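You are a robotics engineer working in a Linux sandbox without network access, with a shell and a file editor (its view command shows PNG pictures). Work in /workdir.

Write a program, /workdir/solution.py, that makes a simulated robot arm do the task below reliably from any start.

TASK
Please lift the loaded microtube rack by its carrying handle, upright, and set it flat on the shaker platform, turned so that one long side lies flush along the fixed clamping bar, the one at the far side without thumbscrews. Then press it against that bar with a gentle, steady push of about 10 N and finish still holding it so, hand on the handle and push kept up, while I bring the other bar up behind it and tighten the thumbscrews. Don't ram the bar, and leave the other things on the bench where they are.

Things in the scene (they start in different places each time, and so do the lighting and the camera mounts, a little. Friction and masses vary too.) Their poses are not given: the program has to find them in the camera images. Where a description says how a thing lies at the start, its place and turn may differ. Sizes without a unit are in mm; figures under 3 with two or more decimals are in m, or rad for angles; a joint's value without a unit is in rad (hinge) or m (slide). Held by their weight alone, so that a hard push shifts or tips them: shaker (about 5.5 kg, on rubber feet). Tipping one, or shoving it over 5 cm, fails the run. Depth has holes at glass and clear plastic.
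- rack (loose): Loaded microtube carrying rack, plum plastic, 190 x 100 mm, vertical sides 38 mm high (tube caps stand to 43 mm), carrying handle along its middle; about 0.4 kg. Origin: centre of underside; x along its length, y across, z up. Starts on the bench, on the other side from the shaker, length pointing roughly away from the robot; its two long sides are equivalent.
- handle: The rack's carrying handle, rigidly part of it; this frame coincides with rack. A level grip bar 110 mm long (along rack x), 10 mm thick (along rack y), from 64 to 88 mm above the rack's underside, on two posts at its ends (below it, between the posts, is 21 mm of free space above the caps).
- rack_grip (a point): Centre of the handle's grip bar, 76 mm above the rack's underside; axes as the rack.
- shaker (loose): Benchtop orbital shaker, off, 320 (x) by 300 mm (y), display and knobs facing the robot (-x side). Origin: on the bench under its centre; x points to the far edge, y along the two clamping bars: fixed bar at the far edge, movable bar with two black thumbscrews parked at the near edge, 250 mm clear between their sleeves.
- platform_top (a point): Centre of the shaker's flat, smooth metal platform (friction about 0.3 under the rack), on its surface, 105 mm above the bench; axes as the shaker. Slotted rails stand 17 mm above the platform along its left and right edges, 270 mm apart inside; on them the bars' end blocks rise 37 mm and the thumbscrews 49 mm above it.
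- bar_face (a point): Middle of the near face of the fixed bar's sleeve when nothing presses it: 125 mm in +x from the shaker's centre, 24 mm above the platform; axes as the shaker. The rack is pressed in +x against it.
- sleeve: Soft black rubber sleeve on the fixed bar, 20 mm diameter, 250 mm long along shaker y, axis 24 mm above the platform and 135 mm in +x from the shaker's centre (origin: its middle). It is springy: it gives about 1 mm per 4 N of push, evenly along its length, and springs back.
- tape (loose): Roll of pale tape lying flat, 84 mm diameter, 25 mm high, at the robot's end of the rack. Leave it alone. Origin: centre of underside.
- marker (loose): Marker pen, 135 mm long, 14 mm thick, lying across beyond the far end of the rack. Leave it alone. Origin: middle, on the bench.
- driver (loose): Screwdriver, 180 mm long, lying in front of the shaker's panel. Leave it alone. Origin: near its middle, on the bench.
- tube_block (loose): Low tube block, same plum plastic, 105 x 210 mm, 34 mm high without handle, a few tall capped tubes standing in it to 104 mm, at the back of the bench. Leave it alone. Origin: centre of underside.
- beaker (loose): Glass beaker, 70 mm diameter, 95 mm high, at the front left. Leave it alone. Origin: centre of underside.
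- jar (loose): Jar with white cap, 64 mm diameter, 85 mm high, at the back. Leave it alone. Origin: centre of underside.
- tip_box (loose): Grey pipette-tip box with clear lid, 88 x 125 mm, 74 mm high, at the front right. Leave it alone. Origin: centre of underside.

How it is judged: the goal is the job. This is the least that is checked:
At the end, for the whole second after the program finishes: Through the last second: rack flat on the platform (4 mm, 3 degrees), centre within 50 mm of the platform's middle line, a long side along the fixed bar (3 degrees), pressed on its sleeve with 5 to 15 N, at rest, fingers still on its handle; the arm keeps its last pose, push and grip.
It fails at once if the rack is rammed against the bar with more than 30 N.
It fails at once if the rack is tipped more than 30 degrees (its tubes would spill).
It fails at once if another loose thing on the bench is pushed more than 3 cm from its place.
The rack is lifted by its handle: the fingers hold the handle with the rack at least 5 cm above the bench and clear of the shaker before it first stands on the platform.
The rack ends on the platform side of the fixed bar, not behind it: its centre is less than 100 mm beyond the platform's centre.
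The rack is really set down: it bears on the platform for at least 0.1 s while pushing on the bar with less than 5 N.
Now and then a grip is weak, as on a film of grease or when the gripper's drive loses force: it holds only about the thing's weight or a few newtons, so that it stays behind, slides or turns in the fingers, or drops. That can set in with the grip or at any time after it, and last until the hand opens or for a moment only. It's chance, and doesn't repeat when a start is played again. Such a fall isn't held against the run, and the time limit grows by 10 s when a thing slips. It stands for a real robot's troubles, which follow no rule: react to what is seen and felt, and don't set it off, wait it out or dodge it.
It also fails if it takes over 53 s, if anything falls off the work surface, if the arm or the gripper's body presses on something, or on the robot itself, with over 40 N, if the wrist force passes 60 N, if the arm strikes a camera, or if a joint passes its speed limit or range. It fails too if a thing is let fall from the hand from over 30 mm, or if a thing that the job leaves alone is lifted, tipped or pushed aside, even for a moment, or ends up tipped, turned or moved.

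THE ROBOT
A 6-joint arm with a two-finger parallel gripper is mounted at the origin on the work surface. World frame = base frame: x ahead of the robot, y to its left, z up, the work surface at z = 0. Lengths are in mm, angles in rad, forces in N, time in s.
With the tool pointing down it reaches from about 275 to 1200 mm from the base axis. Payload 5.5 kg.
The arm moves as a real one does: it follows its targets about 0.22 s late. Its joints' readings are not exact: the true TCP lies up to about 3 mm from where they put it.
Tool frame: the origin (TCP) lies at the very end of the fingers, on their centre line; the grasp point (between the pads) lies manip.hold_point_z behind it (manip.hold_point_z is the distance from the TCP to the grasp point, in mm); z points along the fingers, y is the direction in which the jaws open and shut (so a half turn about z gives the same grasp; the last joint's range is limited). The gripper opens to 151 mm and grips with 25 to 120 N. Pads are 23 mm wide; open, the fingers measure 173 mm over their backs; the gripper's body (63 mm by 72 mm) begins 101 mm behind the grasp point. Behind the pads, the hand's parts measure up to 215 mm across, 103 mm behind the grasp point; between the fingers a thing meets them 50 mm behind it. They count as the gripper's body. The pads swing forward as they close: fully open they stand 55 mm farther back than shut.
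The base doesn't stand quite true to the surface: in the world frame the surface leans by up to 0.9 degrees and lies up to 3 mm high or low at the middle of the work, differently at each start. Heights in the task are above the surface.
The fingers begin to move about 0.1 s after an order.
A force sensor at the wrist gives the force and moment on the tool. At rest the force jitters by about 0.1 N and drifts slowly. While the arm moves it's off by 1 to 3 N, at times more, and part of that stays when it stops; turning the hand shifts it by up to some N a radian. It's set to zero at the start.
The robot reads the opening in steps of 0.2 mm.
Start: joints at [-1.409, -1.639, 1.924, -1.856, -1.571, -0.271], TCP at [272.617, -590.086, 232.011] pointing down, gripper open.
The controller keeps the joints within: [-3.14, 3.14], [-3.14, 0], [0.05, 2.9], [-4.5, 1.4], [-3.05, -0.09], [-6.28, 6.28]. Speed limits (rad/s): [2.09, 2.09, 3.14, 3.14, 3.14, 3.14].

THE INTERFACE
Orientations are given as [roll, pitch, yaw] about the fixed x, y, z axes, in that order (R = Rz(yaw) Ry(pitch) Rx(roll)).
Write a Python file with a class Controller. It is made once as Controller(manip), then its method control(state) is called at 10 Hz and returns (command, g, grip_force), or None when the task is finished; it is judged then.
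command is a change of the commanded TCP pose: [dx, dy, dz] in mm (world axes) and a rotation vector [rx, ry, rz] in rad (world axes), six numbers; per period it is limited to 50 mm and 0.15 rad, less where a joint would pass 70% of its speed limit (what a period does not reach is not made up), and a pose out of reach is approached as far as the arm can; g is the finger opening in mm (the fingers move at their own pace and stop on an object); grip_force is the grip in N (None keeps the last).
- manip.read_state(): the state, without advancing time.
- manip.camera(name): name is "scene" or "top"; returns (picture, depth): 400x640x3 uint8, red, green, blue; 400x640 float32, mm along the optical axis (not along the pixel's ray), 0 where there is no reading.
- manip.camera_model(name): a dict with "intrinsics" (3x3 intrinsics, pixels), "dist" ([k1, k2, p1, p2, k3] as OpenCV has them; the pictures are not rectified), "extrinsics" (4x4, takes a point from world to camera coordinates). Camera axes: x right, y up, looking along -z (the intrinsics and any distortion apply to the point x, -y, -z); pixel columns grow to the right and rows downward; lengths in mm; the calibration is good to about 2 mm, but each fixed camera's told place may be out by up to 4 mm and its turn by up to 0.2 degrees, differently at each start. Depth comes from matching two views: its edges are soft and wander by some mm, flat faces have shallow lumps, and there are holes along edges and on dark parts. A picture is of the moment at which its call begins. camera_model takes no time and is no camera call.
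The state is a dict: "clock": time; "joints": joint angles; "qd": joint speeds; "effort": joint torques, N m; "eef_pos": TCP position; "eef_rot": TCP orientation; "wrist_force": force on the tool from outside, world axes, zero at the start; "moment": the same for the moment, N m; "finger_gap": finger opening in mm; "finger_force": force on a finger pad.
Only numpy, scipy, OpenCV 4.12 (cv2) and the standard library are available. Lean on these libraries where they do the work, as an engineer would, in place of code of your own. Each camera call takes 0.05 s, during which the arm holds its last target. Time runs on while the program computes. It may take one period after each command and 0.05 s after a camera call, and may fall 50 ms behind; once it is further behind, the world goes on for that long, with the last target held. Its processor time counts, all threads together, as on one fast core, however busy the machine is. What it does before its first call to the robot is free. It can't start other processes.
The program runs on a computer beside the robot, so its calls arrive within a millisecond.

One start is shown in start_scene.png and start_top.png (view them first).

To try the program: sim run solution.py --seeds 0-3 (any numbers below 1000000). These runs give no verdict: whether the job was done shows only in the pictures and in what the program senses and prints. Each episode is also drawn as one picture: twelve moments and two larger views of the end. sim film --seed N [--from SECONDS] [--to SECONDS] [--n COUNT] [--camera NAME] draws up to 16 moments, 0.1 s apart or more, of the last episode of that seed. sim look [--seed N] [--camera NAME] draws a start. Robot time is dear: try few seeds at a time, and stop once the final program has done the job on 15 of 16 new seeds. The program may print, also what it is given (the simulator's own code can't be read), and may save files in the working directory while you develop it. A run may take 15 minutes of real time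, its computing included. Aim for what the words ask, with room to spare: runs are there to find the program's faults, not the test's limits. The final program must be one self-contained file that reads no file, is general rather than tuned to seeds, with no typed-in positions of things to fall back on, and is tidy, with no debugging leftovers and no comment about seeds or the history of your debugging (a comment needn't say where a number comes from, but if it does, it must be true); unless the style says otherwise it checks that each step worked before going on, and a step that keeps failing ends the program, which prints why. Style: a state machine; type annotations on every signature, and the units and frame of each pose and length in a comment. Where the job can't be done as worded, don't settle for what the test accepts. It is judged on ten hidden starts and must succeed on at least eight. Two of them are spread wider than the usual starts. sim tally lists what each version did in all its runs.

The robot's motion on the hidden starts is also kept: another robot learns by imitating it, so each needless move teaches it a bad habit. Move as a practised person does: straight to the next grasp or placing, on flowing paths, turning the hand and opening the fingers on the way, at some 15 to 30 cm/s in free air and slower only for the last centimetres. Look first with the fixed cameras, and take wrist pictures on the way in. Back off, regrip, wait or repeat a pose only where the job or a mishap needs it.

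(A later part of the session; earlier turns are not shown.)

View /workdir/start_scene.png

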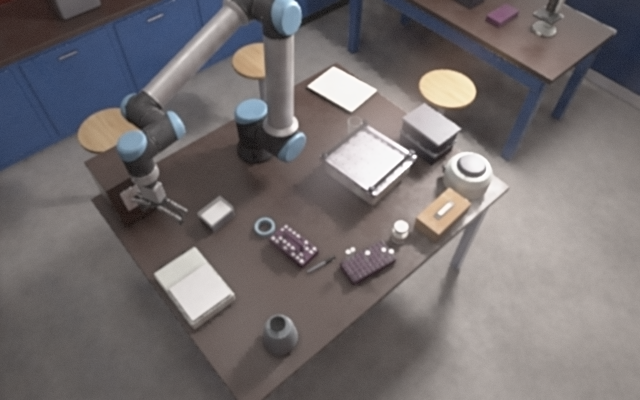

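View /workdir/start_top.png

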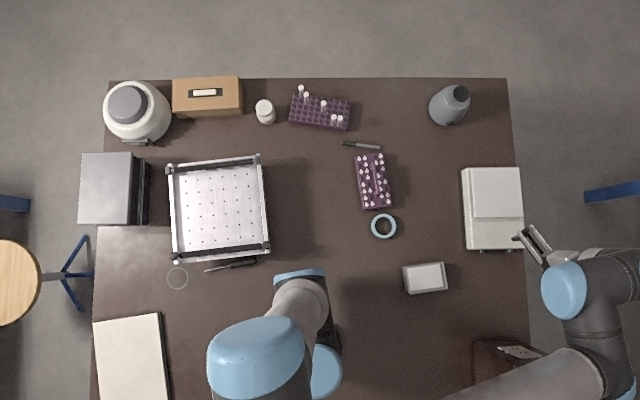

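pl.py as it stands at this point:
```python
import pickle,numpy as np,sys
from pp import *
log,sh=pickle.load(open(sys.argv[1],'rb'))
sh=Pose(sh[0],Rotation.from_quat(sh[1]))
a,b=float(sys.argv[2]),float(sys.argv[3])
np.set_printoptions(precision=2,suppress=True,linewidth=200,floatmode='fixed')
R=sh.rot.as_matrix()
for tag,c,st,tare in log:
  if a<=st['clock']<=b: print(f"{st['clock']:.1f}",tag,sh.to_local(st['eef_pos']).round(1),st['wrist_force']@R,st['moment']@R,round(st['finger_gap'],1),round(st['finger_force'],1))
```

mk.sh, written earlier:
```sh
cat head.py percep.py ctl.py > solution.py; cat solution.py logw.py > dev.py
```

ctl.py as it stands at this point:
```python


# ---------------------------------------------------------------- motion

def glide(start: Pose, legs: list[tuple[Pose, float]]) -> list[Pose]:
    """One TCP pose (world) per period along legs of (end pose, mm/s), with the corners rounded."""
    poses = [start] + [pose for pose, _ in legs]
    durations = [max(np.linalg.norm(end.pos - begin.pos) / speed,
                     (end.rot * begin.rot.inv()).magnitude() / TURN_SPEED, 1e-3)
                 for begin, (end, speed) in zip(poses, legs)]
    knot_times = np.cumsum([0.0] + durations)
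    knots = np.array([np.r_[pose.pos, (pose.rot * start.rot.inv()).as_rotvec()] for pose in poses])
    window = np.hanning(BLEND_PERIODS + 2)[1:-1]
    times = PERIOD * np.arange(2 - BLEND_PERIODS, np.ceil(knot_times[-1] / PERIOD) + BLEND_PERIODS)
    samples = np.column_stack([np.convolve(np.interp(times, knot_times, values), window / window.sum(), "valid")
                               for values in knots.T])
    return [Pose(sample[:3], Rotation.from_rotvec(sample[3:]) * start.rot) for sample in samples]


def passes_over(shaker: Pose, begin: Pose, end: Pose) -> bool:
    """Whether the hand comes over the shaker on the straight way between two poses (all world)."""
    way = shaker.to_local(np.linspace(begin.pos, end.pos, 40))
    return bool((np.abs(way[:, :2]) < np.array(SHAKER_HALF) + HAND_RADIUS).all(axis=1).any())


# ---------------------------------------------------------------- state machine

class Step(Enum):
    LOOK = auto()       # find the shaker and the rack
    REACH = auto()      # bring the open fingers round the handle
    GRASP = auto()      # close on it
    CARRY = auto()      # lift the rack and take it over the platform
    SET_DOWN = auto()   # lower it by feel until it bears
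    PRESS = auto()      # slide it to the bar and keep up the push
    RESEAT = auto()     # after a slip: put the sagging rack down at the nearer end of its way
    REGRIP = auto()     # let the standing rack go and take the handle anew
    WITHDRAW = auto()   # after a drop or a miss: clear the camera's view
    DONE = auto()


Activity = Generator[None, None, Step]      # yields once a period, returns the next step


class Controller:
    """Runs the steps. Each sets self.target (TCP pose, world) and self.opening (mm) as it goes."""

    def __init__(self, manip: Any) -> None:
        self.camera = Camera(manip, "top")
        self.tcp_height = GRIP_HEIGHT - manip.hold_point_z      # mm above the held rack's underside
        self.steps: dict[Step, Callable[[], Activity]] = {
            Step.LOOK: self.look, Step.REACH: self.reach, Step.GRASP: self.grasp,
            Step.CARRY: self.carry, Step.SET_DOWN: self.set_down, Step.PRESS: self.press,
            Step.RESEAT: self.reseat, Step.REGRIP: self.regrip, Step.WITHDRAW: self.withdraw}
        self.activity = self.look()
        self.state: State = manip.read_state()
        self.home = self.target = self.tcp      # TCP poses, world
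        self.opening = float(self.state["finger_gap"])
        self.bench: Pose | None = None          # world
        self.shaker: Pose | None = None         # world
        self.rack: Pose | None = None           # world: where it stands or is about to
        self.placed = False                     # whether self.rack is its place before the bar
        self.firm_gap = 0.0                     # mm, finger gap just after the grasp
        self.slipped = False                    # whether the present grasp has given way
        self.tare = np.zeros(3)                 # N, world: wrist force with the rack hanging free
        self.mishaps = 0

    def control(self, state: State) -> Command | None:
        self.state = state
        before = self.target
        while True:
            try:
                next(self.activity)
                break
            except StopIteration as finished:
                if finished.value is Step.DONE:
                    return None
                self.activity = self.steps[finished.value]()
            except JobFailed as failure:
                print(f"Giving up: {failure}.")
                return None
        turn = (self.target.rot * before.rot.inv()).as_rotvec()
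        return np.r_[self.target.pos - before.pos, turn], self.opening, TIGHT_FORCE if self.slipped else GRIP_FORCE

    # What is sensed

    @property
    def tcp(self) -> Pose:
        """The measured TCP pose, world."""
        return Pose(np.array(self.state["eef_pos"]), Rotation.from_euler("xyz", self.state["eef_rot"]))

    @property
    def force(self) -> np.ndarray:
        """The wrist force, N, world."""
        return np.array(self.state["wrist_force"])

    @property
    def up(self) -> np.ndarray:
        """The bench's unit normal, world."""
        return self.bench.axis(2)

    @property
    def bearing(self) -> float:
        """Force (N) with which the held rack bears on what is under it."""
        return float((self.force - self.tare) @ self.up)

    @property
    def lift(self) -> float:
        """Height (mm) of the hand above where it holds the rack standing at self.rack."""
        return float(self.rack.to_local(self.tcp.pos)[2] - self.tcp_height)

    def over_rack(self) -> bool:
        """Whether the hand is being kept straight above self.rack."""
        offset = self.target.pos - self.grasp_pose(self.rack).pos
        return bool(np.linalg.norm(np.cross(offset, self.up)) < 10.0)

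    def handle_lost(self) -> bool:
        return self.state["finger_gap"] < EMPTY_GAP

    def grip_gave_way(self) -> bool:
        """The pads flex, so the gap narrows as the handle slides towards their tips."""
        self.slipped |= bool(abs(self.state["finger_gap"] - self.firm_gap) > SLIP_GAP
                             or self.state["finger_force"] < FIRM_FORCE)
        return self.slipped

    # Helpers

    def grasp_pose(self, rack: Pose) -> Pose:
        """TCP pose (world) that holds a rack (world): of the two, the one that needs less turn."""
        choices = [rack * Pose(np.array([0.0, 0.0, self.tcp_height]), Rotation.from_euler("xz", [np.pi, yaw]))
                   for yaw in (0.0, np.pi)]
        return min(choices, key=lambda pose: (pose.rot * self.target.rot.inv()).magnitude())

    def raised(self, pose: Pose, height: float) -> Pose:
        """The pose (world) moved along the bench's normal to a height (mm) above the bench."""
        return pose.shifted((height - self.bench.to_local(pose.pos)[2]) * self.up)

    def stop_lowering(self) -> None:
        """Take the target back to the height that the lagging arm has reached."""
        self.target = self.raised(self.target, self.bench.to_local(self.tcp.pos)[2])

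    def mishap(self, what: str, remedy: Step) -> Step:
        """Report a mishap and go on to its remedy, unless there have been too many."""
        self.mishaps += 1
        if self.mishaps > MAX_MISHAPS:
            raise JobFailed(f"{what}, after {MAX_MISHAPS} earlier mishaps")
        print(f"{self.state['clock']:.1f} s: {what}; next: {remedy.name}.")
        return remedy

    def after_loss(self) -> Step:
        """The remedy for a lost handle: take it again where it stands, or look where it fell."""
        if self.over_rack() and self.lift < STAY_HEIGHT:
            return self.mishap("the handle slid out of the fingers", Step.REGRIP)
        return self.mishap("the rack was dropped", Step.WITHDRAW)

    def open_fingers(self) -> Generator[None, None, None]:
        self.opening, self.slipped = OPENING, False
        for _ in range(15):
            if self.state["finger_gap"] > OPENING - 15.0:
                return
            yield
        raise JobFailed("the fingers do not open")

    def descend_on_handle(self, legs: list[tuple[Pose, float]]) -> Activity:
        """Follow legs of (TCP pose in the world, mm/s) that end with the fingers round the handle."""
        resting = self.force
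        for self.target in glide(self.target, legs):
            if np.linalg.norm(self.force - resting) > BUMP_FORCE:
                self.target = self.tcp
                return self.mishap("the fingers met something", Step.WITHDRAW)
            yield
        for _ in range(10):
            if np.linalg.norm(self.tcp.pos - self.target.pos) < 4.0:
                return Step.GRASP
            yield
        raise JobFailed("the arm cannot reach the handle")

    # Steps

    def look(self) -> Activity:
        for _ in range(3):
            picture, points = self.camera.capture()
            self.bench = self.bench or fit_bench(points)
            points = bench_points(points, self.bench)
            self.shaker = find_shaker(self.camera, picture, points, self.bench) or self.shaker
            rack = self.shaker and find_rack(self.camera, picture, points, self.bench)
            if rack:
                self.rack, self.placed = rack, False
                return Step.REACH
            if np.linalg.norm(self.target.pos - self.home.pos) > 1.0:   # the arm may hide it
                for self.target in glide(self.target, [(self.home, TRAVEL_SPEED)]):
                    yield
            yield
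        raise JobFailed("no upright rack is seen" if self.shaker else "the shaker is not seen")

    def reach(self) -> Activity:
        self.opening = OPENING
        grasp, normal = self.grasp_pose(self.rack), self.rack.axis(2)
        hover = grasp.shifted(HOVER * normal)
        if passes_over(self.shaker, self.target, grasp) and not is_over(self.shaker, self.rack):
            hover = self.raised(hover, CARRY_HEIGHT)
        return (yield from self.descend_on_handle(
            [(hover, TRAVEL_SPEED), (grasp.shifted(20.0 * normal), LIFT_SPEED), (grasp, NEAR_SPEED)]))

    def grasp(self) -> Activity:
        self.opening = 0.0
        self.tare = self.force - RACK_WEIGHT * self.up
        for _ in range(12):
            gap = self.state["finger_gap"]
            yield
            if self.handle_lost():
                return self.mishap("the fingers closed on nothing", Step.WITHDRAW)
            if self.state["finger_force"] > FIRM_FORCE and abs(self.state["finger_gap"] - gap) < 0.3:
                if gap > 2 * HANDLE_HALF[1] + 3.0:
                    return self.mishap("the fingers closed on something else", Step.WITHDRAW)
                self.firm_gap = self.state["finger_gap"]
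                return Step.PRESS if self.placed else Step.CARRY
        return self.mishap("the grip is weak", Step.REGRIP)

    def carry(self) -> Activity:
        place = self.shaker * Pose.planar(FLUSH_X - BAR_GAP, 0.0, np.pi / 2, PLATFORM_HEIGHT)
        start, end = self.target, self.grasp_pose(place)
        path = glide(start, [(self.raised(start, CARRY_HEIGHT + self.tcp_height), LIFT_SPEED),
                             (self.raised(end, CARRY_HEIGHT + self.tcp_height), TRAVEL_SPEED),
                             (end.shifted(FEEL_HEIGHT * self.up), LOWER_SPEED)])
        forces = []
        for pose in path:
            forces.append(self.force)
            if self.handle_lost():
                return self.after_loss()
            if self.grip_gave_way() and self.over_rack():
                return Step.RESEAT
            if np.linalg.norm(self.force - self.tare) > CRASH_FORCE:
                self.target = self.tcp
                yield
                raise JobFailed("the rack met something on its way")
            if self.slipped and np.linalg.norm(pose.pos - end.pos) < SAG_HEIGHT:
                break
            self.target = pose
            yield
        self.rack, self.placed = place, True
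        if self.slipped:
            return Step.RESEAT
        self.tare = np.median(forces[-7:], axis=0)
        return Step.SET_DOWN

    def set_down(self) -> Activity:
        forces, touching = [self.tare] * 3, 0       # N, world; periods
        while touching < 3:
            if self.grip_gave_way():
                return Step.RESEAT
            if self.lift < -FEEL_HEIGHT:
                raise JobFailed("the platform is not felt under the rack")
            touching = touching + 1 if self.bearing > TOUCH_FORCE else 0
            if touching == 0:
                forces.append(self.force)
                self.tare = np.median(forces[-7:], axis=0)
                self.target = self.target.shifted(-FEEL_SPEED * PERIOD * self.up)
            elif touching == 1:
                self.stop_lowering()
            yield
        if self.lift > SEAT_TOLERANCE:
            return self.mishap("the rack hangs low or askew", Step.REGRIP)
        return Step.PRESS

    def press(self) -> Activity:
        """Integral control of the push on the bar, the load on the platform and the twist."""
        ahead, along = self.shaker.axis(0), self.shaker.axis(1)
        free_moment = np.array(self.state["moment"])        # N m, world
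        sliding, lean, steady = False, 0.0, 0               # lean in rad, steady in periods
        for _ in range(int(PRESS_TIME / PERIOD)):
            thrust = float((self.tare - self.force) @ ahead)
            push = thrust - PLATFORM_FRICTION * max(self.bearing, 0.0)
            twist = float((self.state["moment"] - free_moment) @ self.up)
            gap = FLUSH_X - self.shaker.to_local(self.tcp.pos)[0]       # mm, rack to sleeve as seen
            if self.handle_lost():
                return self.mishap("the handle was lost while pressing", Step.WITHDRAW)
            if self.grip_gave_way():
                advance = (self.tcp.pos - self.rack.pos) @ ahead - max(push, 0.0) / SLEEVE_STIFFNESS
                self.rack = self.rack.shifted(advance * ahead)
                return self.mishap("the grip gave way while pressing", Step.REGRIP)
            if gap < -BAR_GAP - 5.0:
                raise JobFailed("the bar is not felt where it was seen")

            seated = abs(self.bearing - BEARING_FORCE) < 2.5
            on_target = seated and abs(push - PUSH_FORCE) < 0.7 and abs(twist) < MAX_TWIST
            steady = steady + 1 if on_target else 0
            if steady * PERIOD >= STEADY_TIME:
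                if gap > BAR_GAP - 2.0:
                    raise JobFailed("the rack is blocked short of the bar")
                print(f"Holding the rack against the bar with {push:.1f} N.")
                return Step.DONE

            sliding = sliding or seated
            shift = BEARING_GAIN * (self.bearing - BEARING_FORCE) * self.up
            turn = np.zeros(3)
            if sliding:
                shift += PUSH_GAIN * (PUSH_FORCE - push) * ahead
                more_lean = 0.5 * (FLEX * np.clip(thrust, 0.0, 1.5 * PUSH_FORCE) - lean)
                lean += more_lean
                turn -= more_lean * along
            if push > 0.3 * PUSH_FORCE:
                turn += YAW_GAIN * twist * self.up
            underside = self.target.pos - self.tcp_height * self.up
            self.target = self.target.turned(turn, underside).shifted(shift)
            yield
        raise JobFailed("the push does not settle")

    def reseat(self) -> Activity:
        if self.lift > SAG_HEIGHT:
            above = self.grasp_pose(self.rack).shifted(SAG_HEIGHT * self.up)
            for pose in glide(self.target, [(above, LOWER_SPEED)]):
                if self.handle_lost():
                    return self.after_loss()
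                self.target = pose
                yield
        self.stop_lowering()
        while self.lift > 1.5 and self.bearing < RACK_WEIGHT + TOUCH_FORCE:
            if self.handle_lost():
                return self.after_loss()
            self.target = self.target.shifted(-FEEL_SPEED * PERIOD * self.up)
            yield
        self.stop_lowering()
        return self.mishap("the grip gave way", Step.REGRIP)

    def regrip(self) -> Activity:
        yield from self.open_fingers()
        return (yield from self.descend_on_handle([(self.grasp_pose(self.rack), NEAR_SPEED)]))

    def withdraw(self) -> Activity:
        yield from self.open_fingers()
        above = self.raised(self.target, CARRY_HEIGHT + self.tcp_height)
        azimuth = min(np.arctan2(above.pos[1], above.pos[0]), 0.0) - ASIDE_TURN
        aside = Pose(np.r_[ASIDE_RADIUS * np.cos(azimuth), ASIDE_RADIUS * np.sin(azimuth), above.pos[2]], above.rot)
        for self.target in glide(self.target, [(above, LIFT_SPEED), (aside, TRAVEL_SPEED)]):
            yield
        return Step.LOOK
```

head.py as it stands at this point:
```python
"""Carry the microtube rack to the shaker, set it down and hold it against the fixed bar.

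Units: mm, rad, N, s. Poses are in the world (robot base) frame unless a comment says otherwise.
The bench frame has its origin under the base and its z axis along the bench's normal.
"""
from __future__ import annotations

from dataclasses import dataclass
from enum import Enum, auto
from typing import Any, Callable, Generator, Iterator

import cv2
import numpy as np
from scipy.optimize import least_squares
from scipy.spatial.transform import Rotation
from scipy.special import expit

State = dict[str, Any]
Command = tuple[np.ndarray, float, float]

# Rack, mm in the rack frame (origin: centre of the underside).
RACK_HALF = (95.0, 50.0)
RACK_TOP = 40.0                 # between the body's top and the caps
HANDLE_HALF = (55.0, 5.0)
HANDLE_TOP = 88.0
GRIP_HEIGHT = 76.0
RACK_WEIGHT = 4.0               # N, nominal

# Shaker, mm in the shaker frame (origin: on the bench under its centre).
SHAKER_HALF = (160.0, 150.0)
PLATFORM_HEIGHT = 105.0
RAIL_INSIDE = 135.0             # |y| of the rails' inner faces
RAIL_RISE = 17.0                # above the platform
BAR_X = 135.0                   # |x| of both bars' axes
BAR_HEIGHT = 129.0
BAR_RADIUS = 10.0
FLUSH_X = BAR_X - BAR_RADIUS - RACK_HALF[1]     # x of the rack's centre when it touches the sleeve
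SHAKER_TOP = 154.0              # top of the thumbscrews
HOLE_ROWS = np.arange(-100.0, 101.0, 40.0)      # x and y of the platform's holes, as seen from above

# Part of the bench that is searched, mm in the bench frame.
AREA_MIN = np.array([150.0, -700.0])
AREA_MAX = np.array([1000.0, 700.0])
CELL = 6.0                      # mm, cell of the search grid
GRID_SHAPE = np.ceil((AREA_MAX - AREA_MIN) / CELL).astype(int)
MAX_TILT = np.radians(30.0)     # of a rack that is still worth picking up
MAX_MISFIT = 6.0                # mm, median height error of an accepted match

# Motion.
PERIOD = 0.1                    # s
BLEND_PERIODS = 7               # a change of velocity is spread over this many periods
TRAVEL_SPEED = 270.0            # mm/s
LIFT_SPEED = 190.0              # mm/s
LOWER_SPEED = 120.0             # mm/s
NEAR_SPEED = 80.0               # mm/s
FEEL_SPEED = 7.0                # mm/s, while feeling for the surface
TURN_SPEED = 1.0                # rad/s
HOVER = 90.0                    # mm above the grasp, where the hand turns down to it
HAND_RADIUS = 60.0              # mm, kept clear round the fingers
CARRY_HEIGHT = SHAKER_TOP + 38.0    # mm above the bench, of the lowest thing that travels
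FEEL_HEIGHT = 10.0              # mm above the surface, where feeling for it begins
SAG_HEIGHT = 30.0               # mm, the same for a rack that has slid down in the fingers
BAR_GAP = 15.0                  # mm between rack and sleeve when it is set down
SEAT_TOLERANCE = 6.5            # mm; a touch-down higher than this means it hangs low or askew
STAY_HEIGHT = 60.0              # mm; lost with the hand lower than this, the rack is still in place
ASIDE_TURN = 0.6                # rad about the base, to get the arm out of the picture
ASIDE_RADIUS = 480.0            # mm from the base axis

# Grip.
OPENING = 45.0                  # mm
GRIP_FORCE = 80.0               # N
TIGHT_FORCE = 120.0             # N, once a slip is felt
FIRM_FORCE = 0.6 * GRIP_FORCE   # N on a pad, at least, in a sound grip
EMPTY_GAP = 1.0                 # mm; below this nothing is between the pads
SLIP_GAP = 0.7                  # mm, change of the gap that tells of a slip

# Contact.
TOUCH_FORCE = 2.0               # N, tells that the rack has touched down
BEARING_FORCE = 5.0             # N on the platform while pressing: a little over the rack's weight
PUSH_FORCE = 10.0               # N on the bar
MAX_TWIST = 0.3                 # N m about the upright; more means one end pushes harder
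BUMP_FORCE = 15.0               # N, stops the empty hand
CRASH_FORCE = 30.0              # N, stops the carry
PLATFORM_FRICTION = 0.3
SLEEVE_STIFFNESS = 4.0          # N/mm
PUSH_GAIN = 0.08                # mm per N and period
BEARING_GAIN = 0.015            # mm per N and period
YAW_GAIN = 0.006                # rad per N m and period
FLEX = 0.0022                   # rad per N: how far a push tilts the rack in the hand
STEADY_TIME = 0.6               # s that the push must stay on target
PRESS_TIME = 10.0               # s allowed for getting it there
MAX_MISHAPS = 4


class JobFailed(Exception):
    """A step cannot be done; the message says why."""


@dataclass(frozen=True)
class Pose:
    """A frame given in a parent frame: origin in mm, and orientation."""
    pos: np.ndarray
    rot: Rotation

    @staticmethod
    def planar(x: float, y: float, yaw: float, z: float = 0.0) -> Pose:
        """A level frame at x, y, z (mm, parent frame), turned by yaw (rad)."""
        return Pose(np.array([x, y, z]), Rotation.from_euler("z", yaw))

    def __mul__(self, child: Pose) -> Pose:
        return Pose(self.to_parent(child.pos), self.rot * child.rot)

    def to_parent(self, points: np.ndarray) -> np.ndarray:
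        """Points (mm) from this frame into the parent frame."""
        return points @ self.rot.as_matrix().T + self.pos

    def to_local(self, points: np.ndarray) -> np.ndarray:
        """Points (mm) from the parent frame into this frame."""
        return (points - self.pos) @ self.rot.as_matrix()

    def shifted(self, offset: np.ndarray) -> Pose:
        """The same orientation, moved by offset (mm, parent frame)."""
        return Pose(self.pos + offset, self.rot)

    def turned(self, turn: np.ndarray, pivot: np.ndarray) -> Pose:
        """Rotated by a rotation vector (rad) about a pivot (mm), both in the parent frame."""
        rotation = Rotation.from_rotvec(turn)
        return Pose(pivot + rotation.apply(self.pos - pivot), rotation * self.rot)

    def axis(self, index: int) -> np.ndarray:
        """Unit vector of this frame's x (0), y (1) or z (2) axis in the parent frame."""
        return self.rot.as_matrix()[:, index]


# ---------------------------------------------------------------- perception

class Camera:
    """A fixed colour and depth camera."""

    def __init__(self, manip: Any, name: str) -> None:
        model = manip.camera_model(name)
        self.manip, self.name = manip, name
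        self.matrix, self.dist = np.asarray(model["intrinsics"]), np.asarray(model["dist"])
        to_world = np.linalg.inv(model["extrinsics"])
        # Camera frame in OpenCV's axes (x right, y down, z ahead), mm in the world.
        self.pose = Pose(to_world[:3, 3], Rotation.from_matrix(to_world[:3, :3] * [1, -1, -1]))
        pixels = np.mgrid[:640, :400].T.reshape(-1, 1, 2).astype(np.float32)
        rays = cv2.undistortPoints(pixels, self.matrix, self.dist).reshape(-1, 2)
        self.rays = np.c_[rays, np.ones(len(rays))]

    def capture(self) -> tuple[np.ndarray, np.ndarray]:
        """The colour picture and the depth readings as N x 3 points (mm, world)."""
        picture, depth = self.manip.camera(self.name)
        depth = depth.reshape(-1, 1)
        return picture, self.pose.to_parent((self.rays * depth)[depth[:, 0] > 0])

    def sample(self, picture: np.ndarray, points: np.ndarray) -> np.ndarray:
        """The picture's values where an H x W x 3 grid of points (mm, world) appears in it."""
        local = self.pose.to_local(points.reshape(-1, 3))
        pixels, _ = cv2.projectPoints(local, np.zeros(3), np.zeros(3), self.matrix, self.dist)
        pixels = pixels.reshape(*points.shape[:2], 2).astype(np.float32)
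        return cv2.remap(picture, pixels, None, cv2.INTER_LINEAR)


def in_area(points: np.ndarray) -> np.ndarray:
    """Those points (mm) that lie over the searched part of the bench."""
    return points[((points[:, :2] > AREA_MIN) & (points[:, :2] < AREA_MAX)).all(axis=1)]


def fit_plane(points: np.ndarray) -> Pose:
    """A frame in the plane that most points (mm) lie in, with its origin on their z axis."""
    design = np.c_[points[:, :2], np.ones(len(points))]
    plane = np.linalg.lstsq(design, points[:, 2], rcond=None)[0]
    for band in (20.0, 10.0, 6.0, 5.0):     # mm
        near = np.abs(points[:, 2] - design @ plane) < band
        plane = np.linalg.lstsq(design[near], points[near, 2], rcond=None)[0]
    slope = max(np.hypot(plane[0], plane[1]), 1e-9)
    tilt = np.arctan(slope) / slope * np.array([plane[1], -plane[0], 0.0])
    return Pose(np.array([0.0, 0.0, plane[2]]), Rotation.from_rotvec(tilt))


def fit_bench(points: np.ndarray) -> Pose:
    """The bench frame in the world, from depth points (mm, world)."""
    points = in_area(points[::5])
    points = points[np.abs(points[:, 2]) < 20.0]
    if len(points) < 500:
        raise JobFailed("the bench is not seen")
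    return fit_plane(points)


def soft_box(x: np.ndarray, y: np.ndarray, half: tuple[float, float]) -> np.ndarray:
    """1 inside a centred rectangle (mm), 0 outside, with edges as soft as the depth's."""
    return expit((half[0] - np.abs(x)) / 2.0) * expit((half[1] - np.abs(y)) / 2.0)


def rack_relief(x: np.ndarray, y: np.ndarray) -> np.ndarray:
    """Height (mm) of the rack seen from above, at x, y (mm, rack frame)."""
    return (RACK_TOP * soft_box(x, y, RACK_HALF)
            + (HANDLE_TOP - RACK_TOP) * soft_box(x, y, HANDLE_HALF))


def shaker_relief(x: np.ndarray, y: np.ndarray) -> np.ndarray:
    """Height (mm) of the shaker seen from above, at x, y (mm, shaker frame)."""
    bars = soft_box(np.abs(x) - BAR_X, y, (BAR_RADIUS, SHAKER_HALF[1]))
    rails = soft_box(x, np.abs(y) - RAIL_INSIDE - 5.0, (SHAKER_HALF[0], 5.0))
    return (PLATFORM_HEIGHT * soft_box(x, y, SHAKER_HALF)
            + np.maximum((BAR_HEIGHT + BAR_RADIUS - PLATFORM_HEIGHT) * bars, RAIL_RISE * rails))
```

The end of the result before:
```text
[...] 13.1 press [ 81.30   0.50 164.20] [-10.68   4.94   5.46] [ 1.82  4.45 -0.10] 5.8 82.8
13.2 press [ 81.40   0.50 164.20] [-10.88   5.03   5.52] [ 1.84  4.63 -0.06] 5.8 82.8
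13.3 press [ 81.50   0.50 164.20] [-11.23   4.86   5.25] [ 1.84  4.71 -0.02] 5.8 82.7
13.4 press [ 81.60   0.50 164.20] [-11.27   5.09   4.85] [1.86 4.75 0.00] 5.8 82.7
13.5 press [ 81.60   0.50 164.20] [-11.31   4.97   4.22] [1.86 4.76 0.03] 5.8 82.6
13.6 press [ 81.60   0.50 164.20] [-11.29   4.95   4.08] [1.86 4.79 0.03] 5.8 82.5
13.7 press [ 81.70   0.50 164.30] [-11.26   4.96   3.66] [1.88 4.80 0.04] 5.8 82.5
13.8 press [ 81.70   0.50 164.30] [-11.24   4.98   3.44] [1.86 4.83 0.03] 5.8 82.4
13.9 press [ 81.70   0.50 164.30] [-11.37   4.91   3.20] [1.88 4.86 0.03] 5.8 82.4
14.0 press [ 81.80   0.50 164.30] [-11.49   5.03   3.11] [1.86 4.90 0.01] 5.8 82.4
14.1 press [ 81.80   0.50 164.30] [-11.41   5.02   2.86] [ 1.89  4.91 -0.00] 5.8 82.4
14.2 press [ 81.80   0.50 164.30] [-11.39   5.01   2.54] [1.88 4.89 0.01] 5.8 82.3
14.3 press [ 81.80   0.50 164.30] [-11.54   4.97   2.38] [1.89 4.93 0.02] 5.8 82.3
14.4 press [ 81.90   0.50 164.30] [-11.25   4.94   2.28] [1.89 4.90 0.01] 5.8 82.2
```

```bash
cd /workdir; python3 - <<'E'
c=open('ctl.py').read()
a="            shift = BEARING_GAIN * (self.bearing - BEARING_FORCE) * self.up\n"
assert a in c
c=c.replace(a,"            rub = float((self.force - self.tare) @ along)\n            shift = YIELD_GAIN * ((self.bearing - BEARING_FORCE) * self.up + rub * along)\n")
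c=c.replace("Integral control of the push on the bar, the load on the platform and the twist.","Integral control of the push on the bar and the load on the platform; rub and twist go to zero.")
open('ctl.py','w').write(c)
h=open('head.py').read()
h=h.replace("BEARING_GAIN = 0.015            # mm per N and period","YIELD_GAIN = 0.015              # mm per N and period, upward and along the bar")
open('head.py','w').write(h)
E
sh mk.sh
cat > inj.py <<'E'

_D=Controller
class Controller(_D):
    n=0
    def hook(s,st):
        name=s.activity.__name__
        if MODE=='press' and name=='press' and s.n==0 and (s.tare-st['wrist_force'])@s.shaker.axis(0)>9:
            s.n=1; st=dict(st); st['finger_force']=20.
        r=super().hook(st)
        if r is not None and MODE!='press' and name=='carry' and s.n<2 and (s.n or abs(s.shaker.to_local(s.tcp.pos)[1])<MODE):
            s.n+=1; return r[0],16.,r[2]
        return r
    def reach(s):
        print('rack at',s.shaker.to_local(s.rack.pos).round(0),(s.shaker.rot.inv()*s.rack.rot).as_euler('xyz',degrees=True).round(1))
        return (yield from super().reach())
E
t(){ (cat dev.py; echo "MODE=$1"; cat inj.py) > q$2.py; sim run q$2.py --seeds $2-$2; }
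t "'press'" 0; t 420 1; t 110 2; t 40 4
```

```text
seed 0: ran (18.56 s, 0.21 s of it while the program computed)
  peaks (forces smoothed over 0.04 s; joint_speed as a share of its limit): {'wrist_N': 14.72, 'joint_speed': 0.45}
  printed:
    rack at [ 20. 390.  -0.] [ 0.   0.  12.2]
    press at 10.8 lift 2.6
    13.0 s: the grip gave way while pressing; next: REGRIP.
    press at 14.5 lift 0.6
    Holding the rack against the bar with 9.7 N.
    logs/1799220922.607.pkl tcp [ 75.9  -0.  163.9] F [-11.5  -0.7   5.9] M [-0.4   5.2  -0.16] gap 6.720000000000001 6.720000000000001
seed 0 drawn, picture: /workdir/pics/film_33_0.png
1 run
seed 1: ran (17.55 s, 0.2 s of it while the program computed)
  peaks (forces smoothed over 0.04 s; joint_speed as a share of its limit): {'wrist_N': 51.84, 'joint_speed': 0.42}
  printed:
    rack at [  60. -290.   -0.] [ 0.   0.  -4.9]
    4.5 s: the grip gave way; next: REGRIP.
    press at 11.7 lift 0.7
    Holding the rack against the bar with 9.8 N.
    logs/1799220938.840.pkl tcp [ 82.5   0.4 163.7] F [-11.5  -0.2   5.8] M [-0.04  4.89 -0.  ] gap 4.992 4.992
seed 1 drawn, picture: /workdir/pics/film_34_1.png
1 run
seed 2: ran (24.57 s, 0.47 s of it while the program computed)
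  peaks (forces smoothed over 0.04 s; joint_speed as a share of its limit): {'wrist_N': 17.47, 'joint_speed': 0.3}
  printed:
    rack at [  6. 677.   0.] [ 0.   0.  -2.9]
    10.1 s: the rack was dropped; next: WITHDRAW.
    rack at [ 64.  36. 105.] [  0.    0.  -84.8]
    press at 19.6 lift 1.3
    Holding the rack against the bar with 9.8 N.
    logs/1799220956.752.pkl tcp [ 75.7   0.2 164.3] F [-11.5  -0.6   5.8] M [-0.24  5.    0.01] gap 4.992 5.184
seed 2 drawn, picture: /workdir/pics/film_35_2.png
1 run
seed 4: ran (16.95 s, 0.2 s of it while the program computed)
  peaks (forces smoothed over 0.04 s; joint_speed as a share of its limit): {'wrist_N': 16.34, 'joint_speed': 0.32}
  printed:
    rack at [-61. 326.   0.] [ 0.   0.  -1.7]
    8.6 s: the handle slid out of the fingers; next: REGRIP.
    press at 10.4 lift 1.0
    Holding the rack against the bar with 9.8 N.
    logs/1799220978.750.pkl tcp [ 83.    0.4 164.3] F [-11.5  -0.5   5.8] M [-0.28  4.94 -0.03] gap 6.144 6.336
seed 4 drawn, picture: /workdir/pics/film_36_4.png
1 run
```

```bash
cd /workdir; python3 pl.py logs/1799220938.840.pkl 3.7 6; echo; python3 pl.py logs/1799220978.750.pkl 7 10.6; echo; python3 pl.py logs/1799220922.607.pkl 14 18
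```

View /workdir/pics/film_35_2.png

```text
3.8 grasp [  59.60 -290.20   58.70] [ 0.65  0.61 -0.25] [-0.00 -0.05  0.02] 30.7 0.0
3.9 grasp [  59.70 -290.40   58.50] [ 0.18 -1.36  0.95] [-0.49  0.02  0.01] 14.8 0.2
4.0 grasp [  60.30 -290.90   59.20] [-2.45  2.45 14.01] [ 0.82  1.12 -0.00] 5.0 82.7
4.0 carry [  60.30 -290.80   59.10] [-3.00  2.78 16.66] [ 0.79  1.28 -0.01] 5.0 83.0
4.2 carry [  60.30 -290.90   59.10] [-2.29  2.30 15.34] [ 0.63  1.04 -0.00] 5.0 82.9
4.2 carry [  60.30 -290.80   59.20] [ 2.06 -0.90  3.21] [-0.50 -0.61  0.01] 5.0 81.2
4.3 reseat [  59.50 -290.10   59.80] [ 0.26  0.64 -0.36] [ 0.01 -0.03  0.02] 15.7 0.0
4.5 reseat [  59.60 -290.20   62.90] [0.18 0.43 1.04] [-0.00 -0.02  0.01] 15.9 0.0
4.5 regrip [  60.60 -291.00   63.90] [ 1.00  0.18 21.36] [0.22 0.34 0.01] 4.6 97.1
4.7 regrip [  61.60 -291.90   63.80] [-10.86   8.66  52.68] [3.22 4.40 0.00] 4.6 99.6
4.8 regrip [  60.10 -290.60   62.30] [ 0.11  1.03 -0.60] [0.08 0.06 0.02] 18.8 0.0
4.8 regrip [  59.60 -290.20   62.80] [0.55 0.59 0.33] [-0.01 -0.02  0.01] 34.8 0.0
5.0 regrip [  59.60 -290.20   63.40] [0.28 0.33 0.19] [-0.01 -0.04  0.01] 44.9 0.0
5.0 regrip [  59.60 -290.20   63.60] [0.32 0.48 0.20] [-0.01 -0.04  0.01] 44.9 0.0
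5.2 regrip [  59.60 -290.20   63.40] [0.37 0.47 0.38] [-0.00 -0.02  0.01] 44.9 0.0
5.2 regrip [  59.60 -290.20   62.70] [ 0.31  0.74 -0.06] [-0.01 -0.04  0.01] 44.9 0.0
5.3 regrip [  59.60 -290.20   61.60] [0.21 0.36 0.14] [-0.01 -0.03 -0.01] 44.9 0.0
5.5 regrip [  59.60 -290.20   60.40] [ 0.29  0.42 -0.02] [ 0.01 -0.04 -0.01] 44.9 0.0
5.5 grasp [  59.60 -290.20   59.40] [0.47 0.47 0.13] [-0.01 -0.04  0.01] 44.9 0.0
5.7 grasp [  59.60 -290.20   58.70] [ 0.27  0.57 -0.17] [ 0.00 -0.02  0.00] 44.9 0.0
5.8 grasp [  59.60 -290.20   58.30] [ 0.30  0.74 -0.03] [-0.02 -0.04  0.01] 30.7 0.0
5.8 grasp [  59.60 -290.20   58.10] [0.23 0.55 0.06] [-0.02 -0.03  0.01] 14.8 0.0
6.0 grasp [  60.30 -290.80   59.00] [-1.83  2.24 11.60] [0.67 0.79 0.02] 5.0 82.8

7.0 carry [-31.10 246.40 248.90] [ 0.48  0.31 -3.77] [ 0.06 -0.03  0.02] 6.1 80.9
7.2 carry [-23.50 225.80 249.30] [ 0.57 -0.67 -4.74] [ 0.05 -0.01  0.00] 6.1 80.9
7.2 carry [-15.60 205.00 249.40] [ 0.12  0.03 -4.81] [ 0.04 -0.02  0.00] 6.1 80.9
7.3 carry [ -7.80 183.90 249.60] [ 0.93 -0.32 -4.08] [ 0.05  0.00 -0.01] 6.1 80.9
7.5 carry [  0.10 162.80 249.60] [-0.19  0.39 -4.42] [ 0.02 -0.01 -0.01] 6.1 80.9
7.5 carry [  7.90 141.70 249.60] [ 0.40  0.15 -3.42] [ 0.04  0.00 -0.00] 6.1 80.9
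7.7 carry [ 15.80 120.50 249.70] [-0.16  1.72 -3.68] [ 0.02 -0.02  0.00] 6.1 80.9
7.8 carry [ 23.70  99.40 249.70] [ 0.47 -0.05 -4.28] [ 0.03 -0.03 -0.02] 6.1 80.9
7.8 carry [ 31.50  78.40 249.60] [ 0.51 -0.09 -3.70] [ 0.00 -0.04 -0.01] 6.1 80.9
8.0 carry [ 39.00  58.20 249.10] [-0.47  1.35 -4.09] [-0.07 -0.06 -0.00] 6.1 80.9
8.1 carry [ 45.70  39.90 247.40] [ 0.72 -0.95 -3.27] [-0.13 -0.08 -0.01] 6.1 80.9
8.2 carry [ 51.10  24.80 243.90] [ 0.56 -2.03 -3.18] [-0.17 -0.08 -0.01] 6.1 80.9
8.2 carry [ 55.30  13.70 238.30] [ 0.60 -0.26  1.32] [-0.10 -0.07  0.00] 15.9 0.0
8.3 carry [ 57.80   6.70 230.20] [0.04 0.28 0.43] [-0.09 -0.06  0.00] 15.9 0.0
8.4 reseat [ 59.10   3.00 220.40] [-0.71 -0.13  0.52] [-0.03 -0.03  0.00] 1.7 0.0
8.6 regrip [ 59.70   1.30 209.80] [-0.62 -0.08 -1.08] [-0.01 -0.04 -0.00] 0.0 0.0
8.7 regrip [ 59.70   0.60 202.60] [ 0.20  0.07 -0.80] [ 0.02 -0.01  0.00] 0.0 0.0
8.8 regrip [ 59.80   0.30 199.20] [-0.06  0.30 -0.60] [ 0.01 -0.01  0.02] 14.4 0.0
8.8 regrip [ 59.90   0.10 197.70] [-0.15  0.28 -0.02] [ 0.03 -0.01  0.00] 30.3 0.0
8.9 regrip [ 60.00   0.10 197.00] [0.11 0.28 0.24] [ 0.01 -0.01  0.01] 44.5 0.0
9.1 regrip [ 60.00   0.00 196.60] [-0.22  0.24  0.26] [ 0.02 -0.01 -0.01] 44.9 0.0
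9.2 regrip [ 60.00  -0.00 195.90] [0.07 0.37 0.63] [ 0.04 -0.01 -0.00] 44.9 0.0
9.2 regrip [ 60.10  -0.00 194.30] [0.23 0.13 0.31] [ 0.03 -0.02  0.01] 44.9 0.0
9.3 regrip [ 60.10  -0.00 191.20] [-0.07  0.31  0.81] [0.03 0.00 0.01] 44.9 0.0
9.4 regrip [ 60.10  -0.10 186.60] [0.18 0.33 0.39] [ 0.03 -0.02  0.00] 44.9 0.0
9.6 regrip [ 60.10  -0.10 180.90] [0.34 0.42 0.61] [ 0.04 -0.01 -0.01] 44.9 0.0
9.7 regrip [ 60.00  -0.00 175.20] [0.19 0.02 0.16] [ 0.05 -0.03 -0.00] 44.9 0.0
9.8 regrip [ 60.00   0.00 170.40] [0.07 0.27 0.16] [ 0.02 -0.02  0.00] 44.9 0.0
9.8 regrip [ 59.90   0.00 166.90] [-0.03 -0.11 -0.08] [ 0.04 -0.02 -0.01] 44.9 0.0
9.9 grasp [ 59.90   0.00 164.90] [-0.05 -0.02 -0.13] [ 0.04 -0.02 -0.01] 44.9 0.0
10.1 grasp [ 60.00   0.00 163.80] [-0.42  0.23 -0.10] [ 0.03 -0.02 -0.00] 44.9 0.0
10.2 grasp [ 60.30  -0.10 163.60] [2.80 0.44 1.81] [ 0.02 -0.93  0.01] 30.7 0.8
10.2 grasp [ 60.30  -0.10 163.40] [2.71 0.61 1.72] [ 0.08 -0.82 -0.01] 14.8 0.7
10.3 grasp [ 60.60  -0.30 164.00] [-2.80  1.92 12.15] [ 0.61  1.05 -0.04] 6.3 82.0
10.4 press [ 60.60  -0.30 164.00] [-3.02  1.93 12.93] [ 0.68  1.08 -0.05] 6.3 82.0
10.6 press [ 60.60  -0.30 164.00] [-2.87  1.94 12.89] [ 0.66  1.07 -0.03] 6.3 82.0

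14.1 grasp [ 73.30  -0.00 163.30] [-0.57 -0.87  0.16] [-0.05  0.03  0.02] 44.9 0.0
14.2 grasp [ 73.10  -0.00 163.10] [-0.48 -1.02 -0.01] [-0.07  0.01  0.01] 30.7 0.0
14.3 grasp [ 73.00   0.00 163.10] [-0.52 -1.13  0.00] [-0.06  0.03  0.01] 14.8 0.0
14.4 grasp [ 73.20  -0.10 163.60] [-5.81  0.38 10.47] [ 0.49  2.02 -0.18] 6.7 81.1
14.5 press [ 73.20  -0.10 163.60] [-5.51  0.46 10.59] [ 0.52  1.94 -0.18] 6.7 81.1
14.6 press [ 73.20  -0.10 163.60] [-5.38  0.34 10.47] [ 0.51  1.88 -0.20] 6.7 81.1
14.7 press [ 73.20  -0.10 163.60] [-4.81  0.03  9.03] [ 0.39  1.62 -0.19] 6.7 80.9
14.8 press [ 73.20  -0.10 163.60] [-3.69 -0.46  7.20] [ 0.20  1.26 -0.20] 6.7 80.6
14.9 press [ 73.10  -0.10 163.70] [-2.71 -1.03  5.30] [-0.01  0.85 -0.18] 6.7 80.3
15.0 press [ 73.10  -0.10 163.70] [-1.77 -1.36  3.69] [-0.17  0.53 -0.20] 6.7 80.1
15.1 press [ 73.10  -0.10 163.70] [-1.84 -1.53  3.01] [-0.25  0.53 -0.19] 6.7 80.1
15.2 press [ 73.30  -0.00 163.70] [-6.10 -1.12  5.82] [-0.06  2.07 -0.19] 6.7 80.6
15.3 press [ 73.60  -0.00 163.70] [-8.05 -0.80  7.22] [ 0.07  2.90 -0.21] 6.7 80.8
15.4 press [ 74.00  -0.10 163.70] [-9.26 -1.24  7.75] [-0.05  3.48 -0.21] 6.7 80.9
15.5 press [ 74.30  -0.10 163.70] [-10.18  -1.26   8.03] [-0.18  3.87 -0.22] 6.7 80.9
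15.6 press [ 74.50  -0.00 163.70] [-10.64  -1.93   7.60] [-0.27  4.09 -0.22] 6.7 80.9
15.7 press [ 74.70  -0.00 163.70] [-10.41  -1.86   6.82] [-0.34  4.22 -0.23] 6.7 80.8
15.8 press [ 74.80  -0.00 163.80] [-10.47  -1.82   6.46] [-0.39  4.33 -0.22] 6.7 80.7
15.9 press [ 75.00  -0.00 163.80] [-11.00  -1.97   5.91] [-0.43  4.47 -0.21] 6.7 80.6
16.0 press [ 75.10  -0.00 163.80] [-11.35  -1.97   5.55] [-0.44  4.62 -0.21] 6.7 80.5
16.1 press [ 75.30  -0.00 163.80] [-11.57  -2.07   5.32] [-0.46  4.80 -0.20] 6.7 80.4
16.2 press [ 75.40  -0.00 163.80] [-12.00  -2.02   4.96] [-0.49  4.92 -0.22] 6.7 80.4
16.3 press [ 75.50  -0.00 163.80] [-12.11  -2.12   4.67] [-0.49  5.01 -0.20] 6.7 80.4
16.4 press [ 75.60  -0.00 163.80] [-12.23  -2.18   4.40] [-0.51  5.07 -0.20] 6.7 80.4
16.5 press [ 75.60  -0.00 163.90] [-12.31  -2.28   4.03] [-0.50  5.10 -0.18] 6.7 80.4
16.6 press [ 75.70  -0.00 163.90] [-12.35  -2.24   3.63] [-0.50  5.12 -0.19] 6.7 80.4
16.7 press [ 75.70  -0.00 163.90] [-12.32  -2.13   3.36] [-0.49  5.14 -0.18] 6.7 80.5
16.8 press [ 75.80  -0.00 163.90] [-12.39  -2.01   3.02] [-0.48  5.15 -0.17] 6.7 80.5
16.9 press [ 75.80  -0.00 163.90] [-12.32  -2.07   2.83] [-0.48  5.17 -0.18] 6.7 80.5
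17.0 press [ 75.80  -0.00 163.90] [-12.39  -2.04   2.58] [-0.45  5.18 -0.17] 6.7 80.5
17.1 press [ 75.90  -0.00 163.90] [-12.37  -1.92   2.52] [-0.43  5.19 -0.16] 6.7 80.5
17.2 press [ 75.90  -0.00 163.90] [-12.46  -1.92   2.38] [-0.42  5.20 -0.17] 6.7 80.5
17.3 press [ 75.90  -0.00 163.90] [-12.41  -1.85   2.24] [-0.40  5.20 -0.16] 6.7 80.5
```

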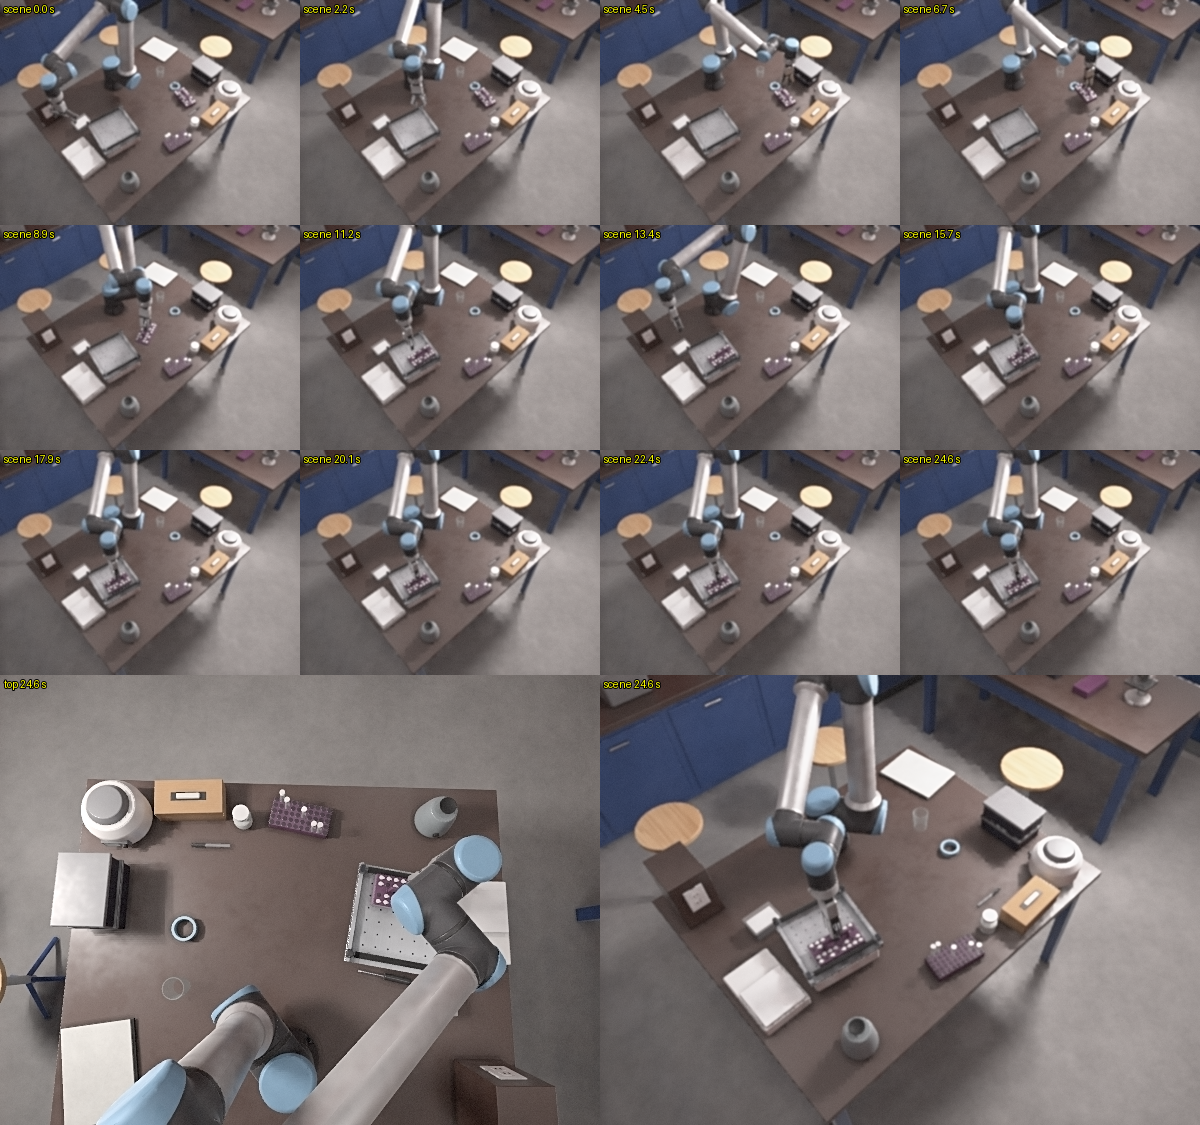

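```bash
cd /workdir; python3 - <<'E'
import re
def sub(s,a,b):
    assert s.count(a)==1,a
    return s.replace(a,b)
c=open('ctl.py').read()
c=sub(c,"TIGHT_FORCE if self.slipped else GRIP_FORCE","GRIP_FORCE")
c=sub(c,"self.lift < STAY_HEIGHT:","self.lift < (SAG_HEIGHT if self.placed else STAY_HEIGHT):")
c=sub(c,'''        free_moment = np.array(self.state["moment"])        # N m, world\n''','')
c=sub(c,'float((self.state["moment"] - free_moment) @ self.up)','self.moment - self.tare_moment')
c=sub(c,"        self.mishaps = 0\n","        self.tare_moment = 0.0                  # N m about the upright, likewise\n        self.mishaps = 0\n")
c=sub(c,"self.tare = self.force - RACK_WEIGHT * self.up","self.tare, self.tare_moment = self.force - RACK_WEIGHT * self.up, self.moment")
c=sub(c,"        self.tare = np.median(forces[-7:], axis=0)\n        return","        self.tare, self.tare_moment = np.median(forces[-7:], axis=0), self.moment\n        return")
c=sub(c,'''    @property
    def bearing''','''    @property
    def moment(self) -> float:
        """The wrist moment about the bench's normal, N m."""
        return float(self.state["moment"] @ self.up)

    @property
    def bearing''')
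i=c.index("        azimuth = min("); j=c.index("        for self.target in glide(self.target, [(above, LIFT")
c=c[:i]+'''        azimuth, home_azimuth = (np.arctan2(pose.pos[1], pose.pos[0]) for pose in (above, self.home))
        swing = max(min(azimuth, 0.0) - ASIDE_TURN - home_azimuth, 0.0)     # rad, short of the start pose
        aside = Pose(Rotation.from_euler("z", swing).apply(self.home.pos), above.rot)
'''+c[j:]
open('ctl.py','w').write(c)
h=open('head.py').read()
h=re.sub(r"TIGHT_FORCE.*\n","",h); h=re.sub(r"ASIDE_RADIUS.*\n","",h)
open('head.py','w').write(h)
E
sh mk.sh
t(){ (cat dev.py; echo "MODE=$1"; cat inj.py) > q$2.py; sim run q$2.py --seeds $2-$2; }
t 175 2; t 400 3; t 130 7
```

```text
seed 2: ran (25.22 s, 0.62 s of it while the program computed)
  peaks (forces smoothed over 0.04 s; joint_speed as a share of its limit): {'wrist_N': 17.48, 'joint_speed': 0.3}
  printed:
    rack at [  6. 677.   0.] [ 0.   0.  -2.9]
    9.8 s: the rack was dropped; next: WITHDRAW.
    rack at [ 58.  95. 115.] [  2.8   7.2 -77.1]
    press at 19.8 lift -0.8
    Holding the rack against the bar with 9.8 N.
    logs/1799221037.222.pkl tcp [7.600e+01 1.000e-01 1.623e+02] F [-11.6  -0.8   5.9] M [-0.61  4.86  0.  ] gap 5.568 5.760000000000001
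seed 2 drawn, picture: /workdir/pics/film_37_2.png
1 run
seed 3: ran (23.62 s, 0.42 s of it while the program computed)
  peaks (forces smoothed over 0.04 s; joint_speed as a share of its limit): {'wrist_N': 16.86, 'joint_speed': 0.41}
  printed:
    rack at [  35. -487.   -0.] [0.  0.  4.4]
    6.2 s: the rack was dropped; next: WITHDRAW.
    rack at [  30. -222.    0.] [ 0.   0.  -9.5]
    press at 17.8 lift 1.4
    Holding the rack against the bar with 9.5 N.
    logs/1799221061.462.pkl tcp [ 78.5   0.5 164.7] F [-11.4   0.3   6.2] M [0.15 4.8  0.01] gap 6.144 6.336
seed 3 drawn, picture: /workdir/pics/film_38_3.png
1 run
seed 7: ran (24.19 s, 0.59 s of it while the program computed)
  peaks (forces smoothed over 0.04 s; joint_speed as a share of its limit): {'wrist_N': 15.83, 'joint_speed': 0.39}
  printed:
    rack at [ 102. -270.   -0.] [ 0.   0.  34.7]
    6.7 s: the rack was dropped; next: WITHDRAW.
    rack at [ 59. -53. 112.] [-1.8  5.2 83.3]
    press at 17.7 lift -0.9
    Holding the rack against the bar with 9.8 N.
    logs/1799221082.001.pkl tcp [ 81.1   0.5 162.1] F [-11.5   0.5   5.8] M [ 0.25  4.86 -0.01] gap 6.528 6.528
seed 7 drawn, picture: /workdir/pics/film_39_7.png
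1 run
```

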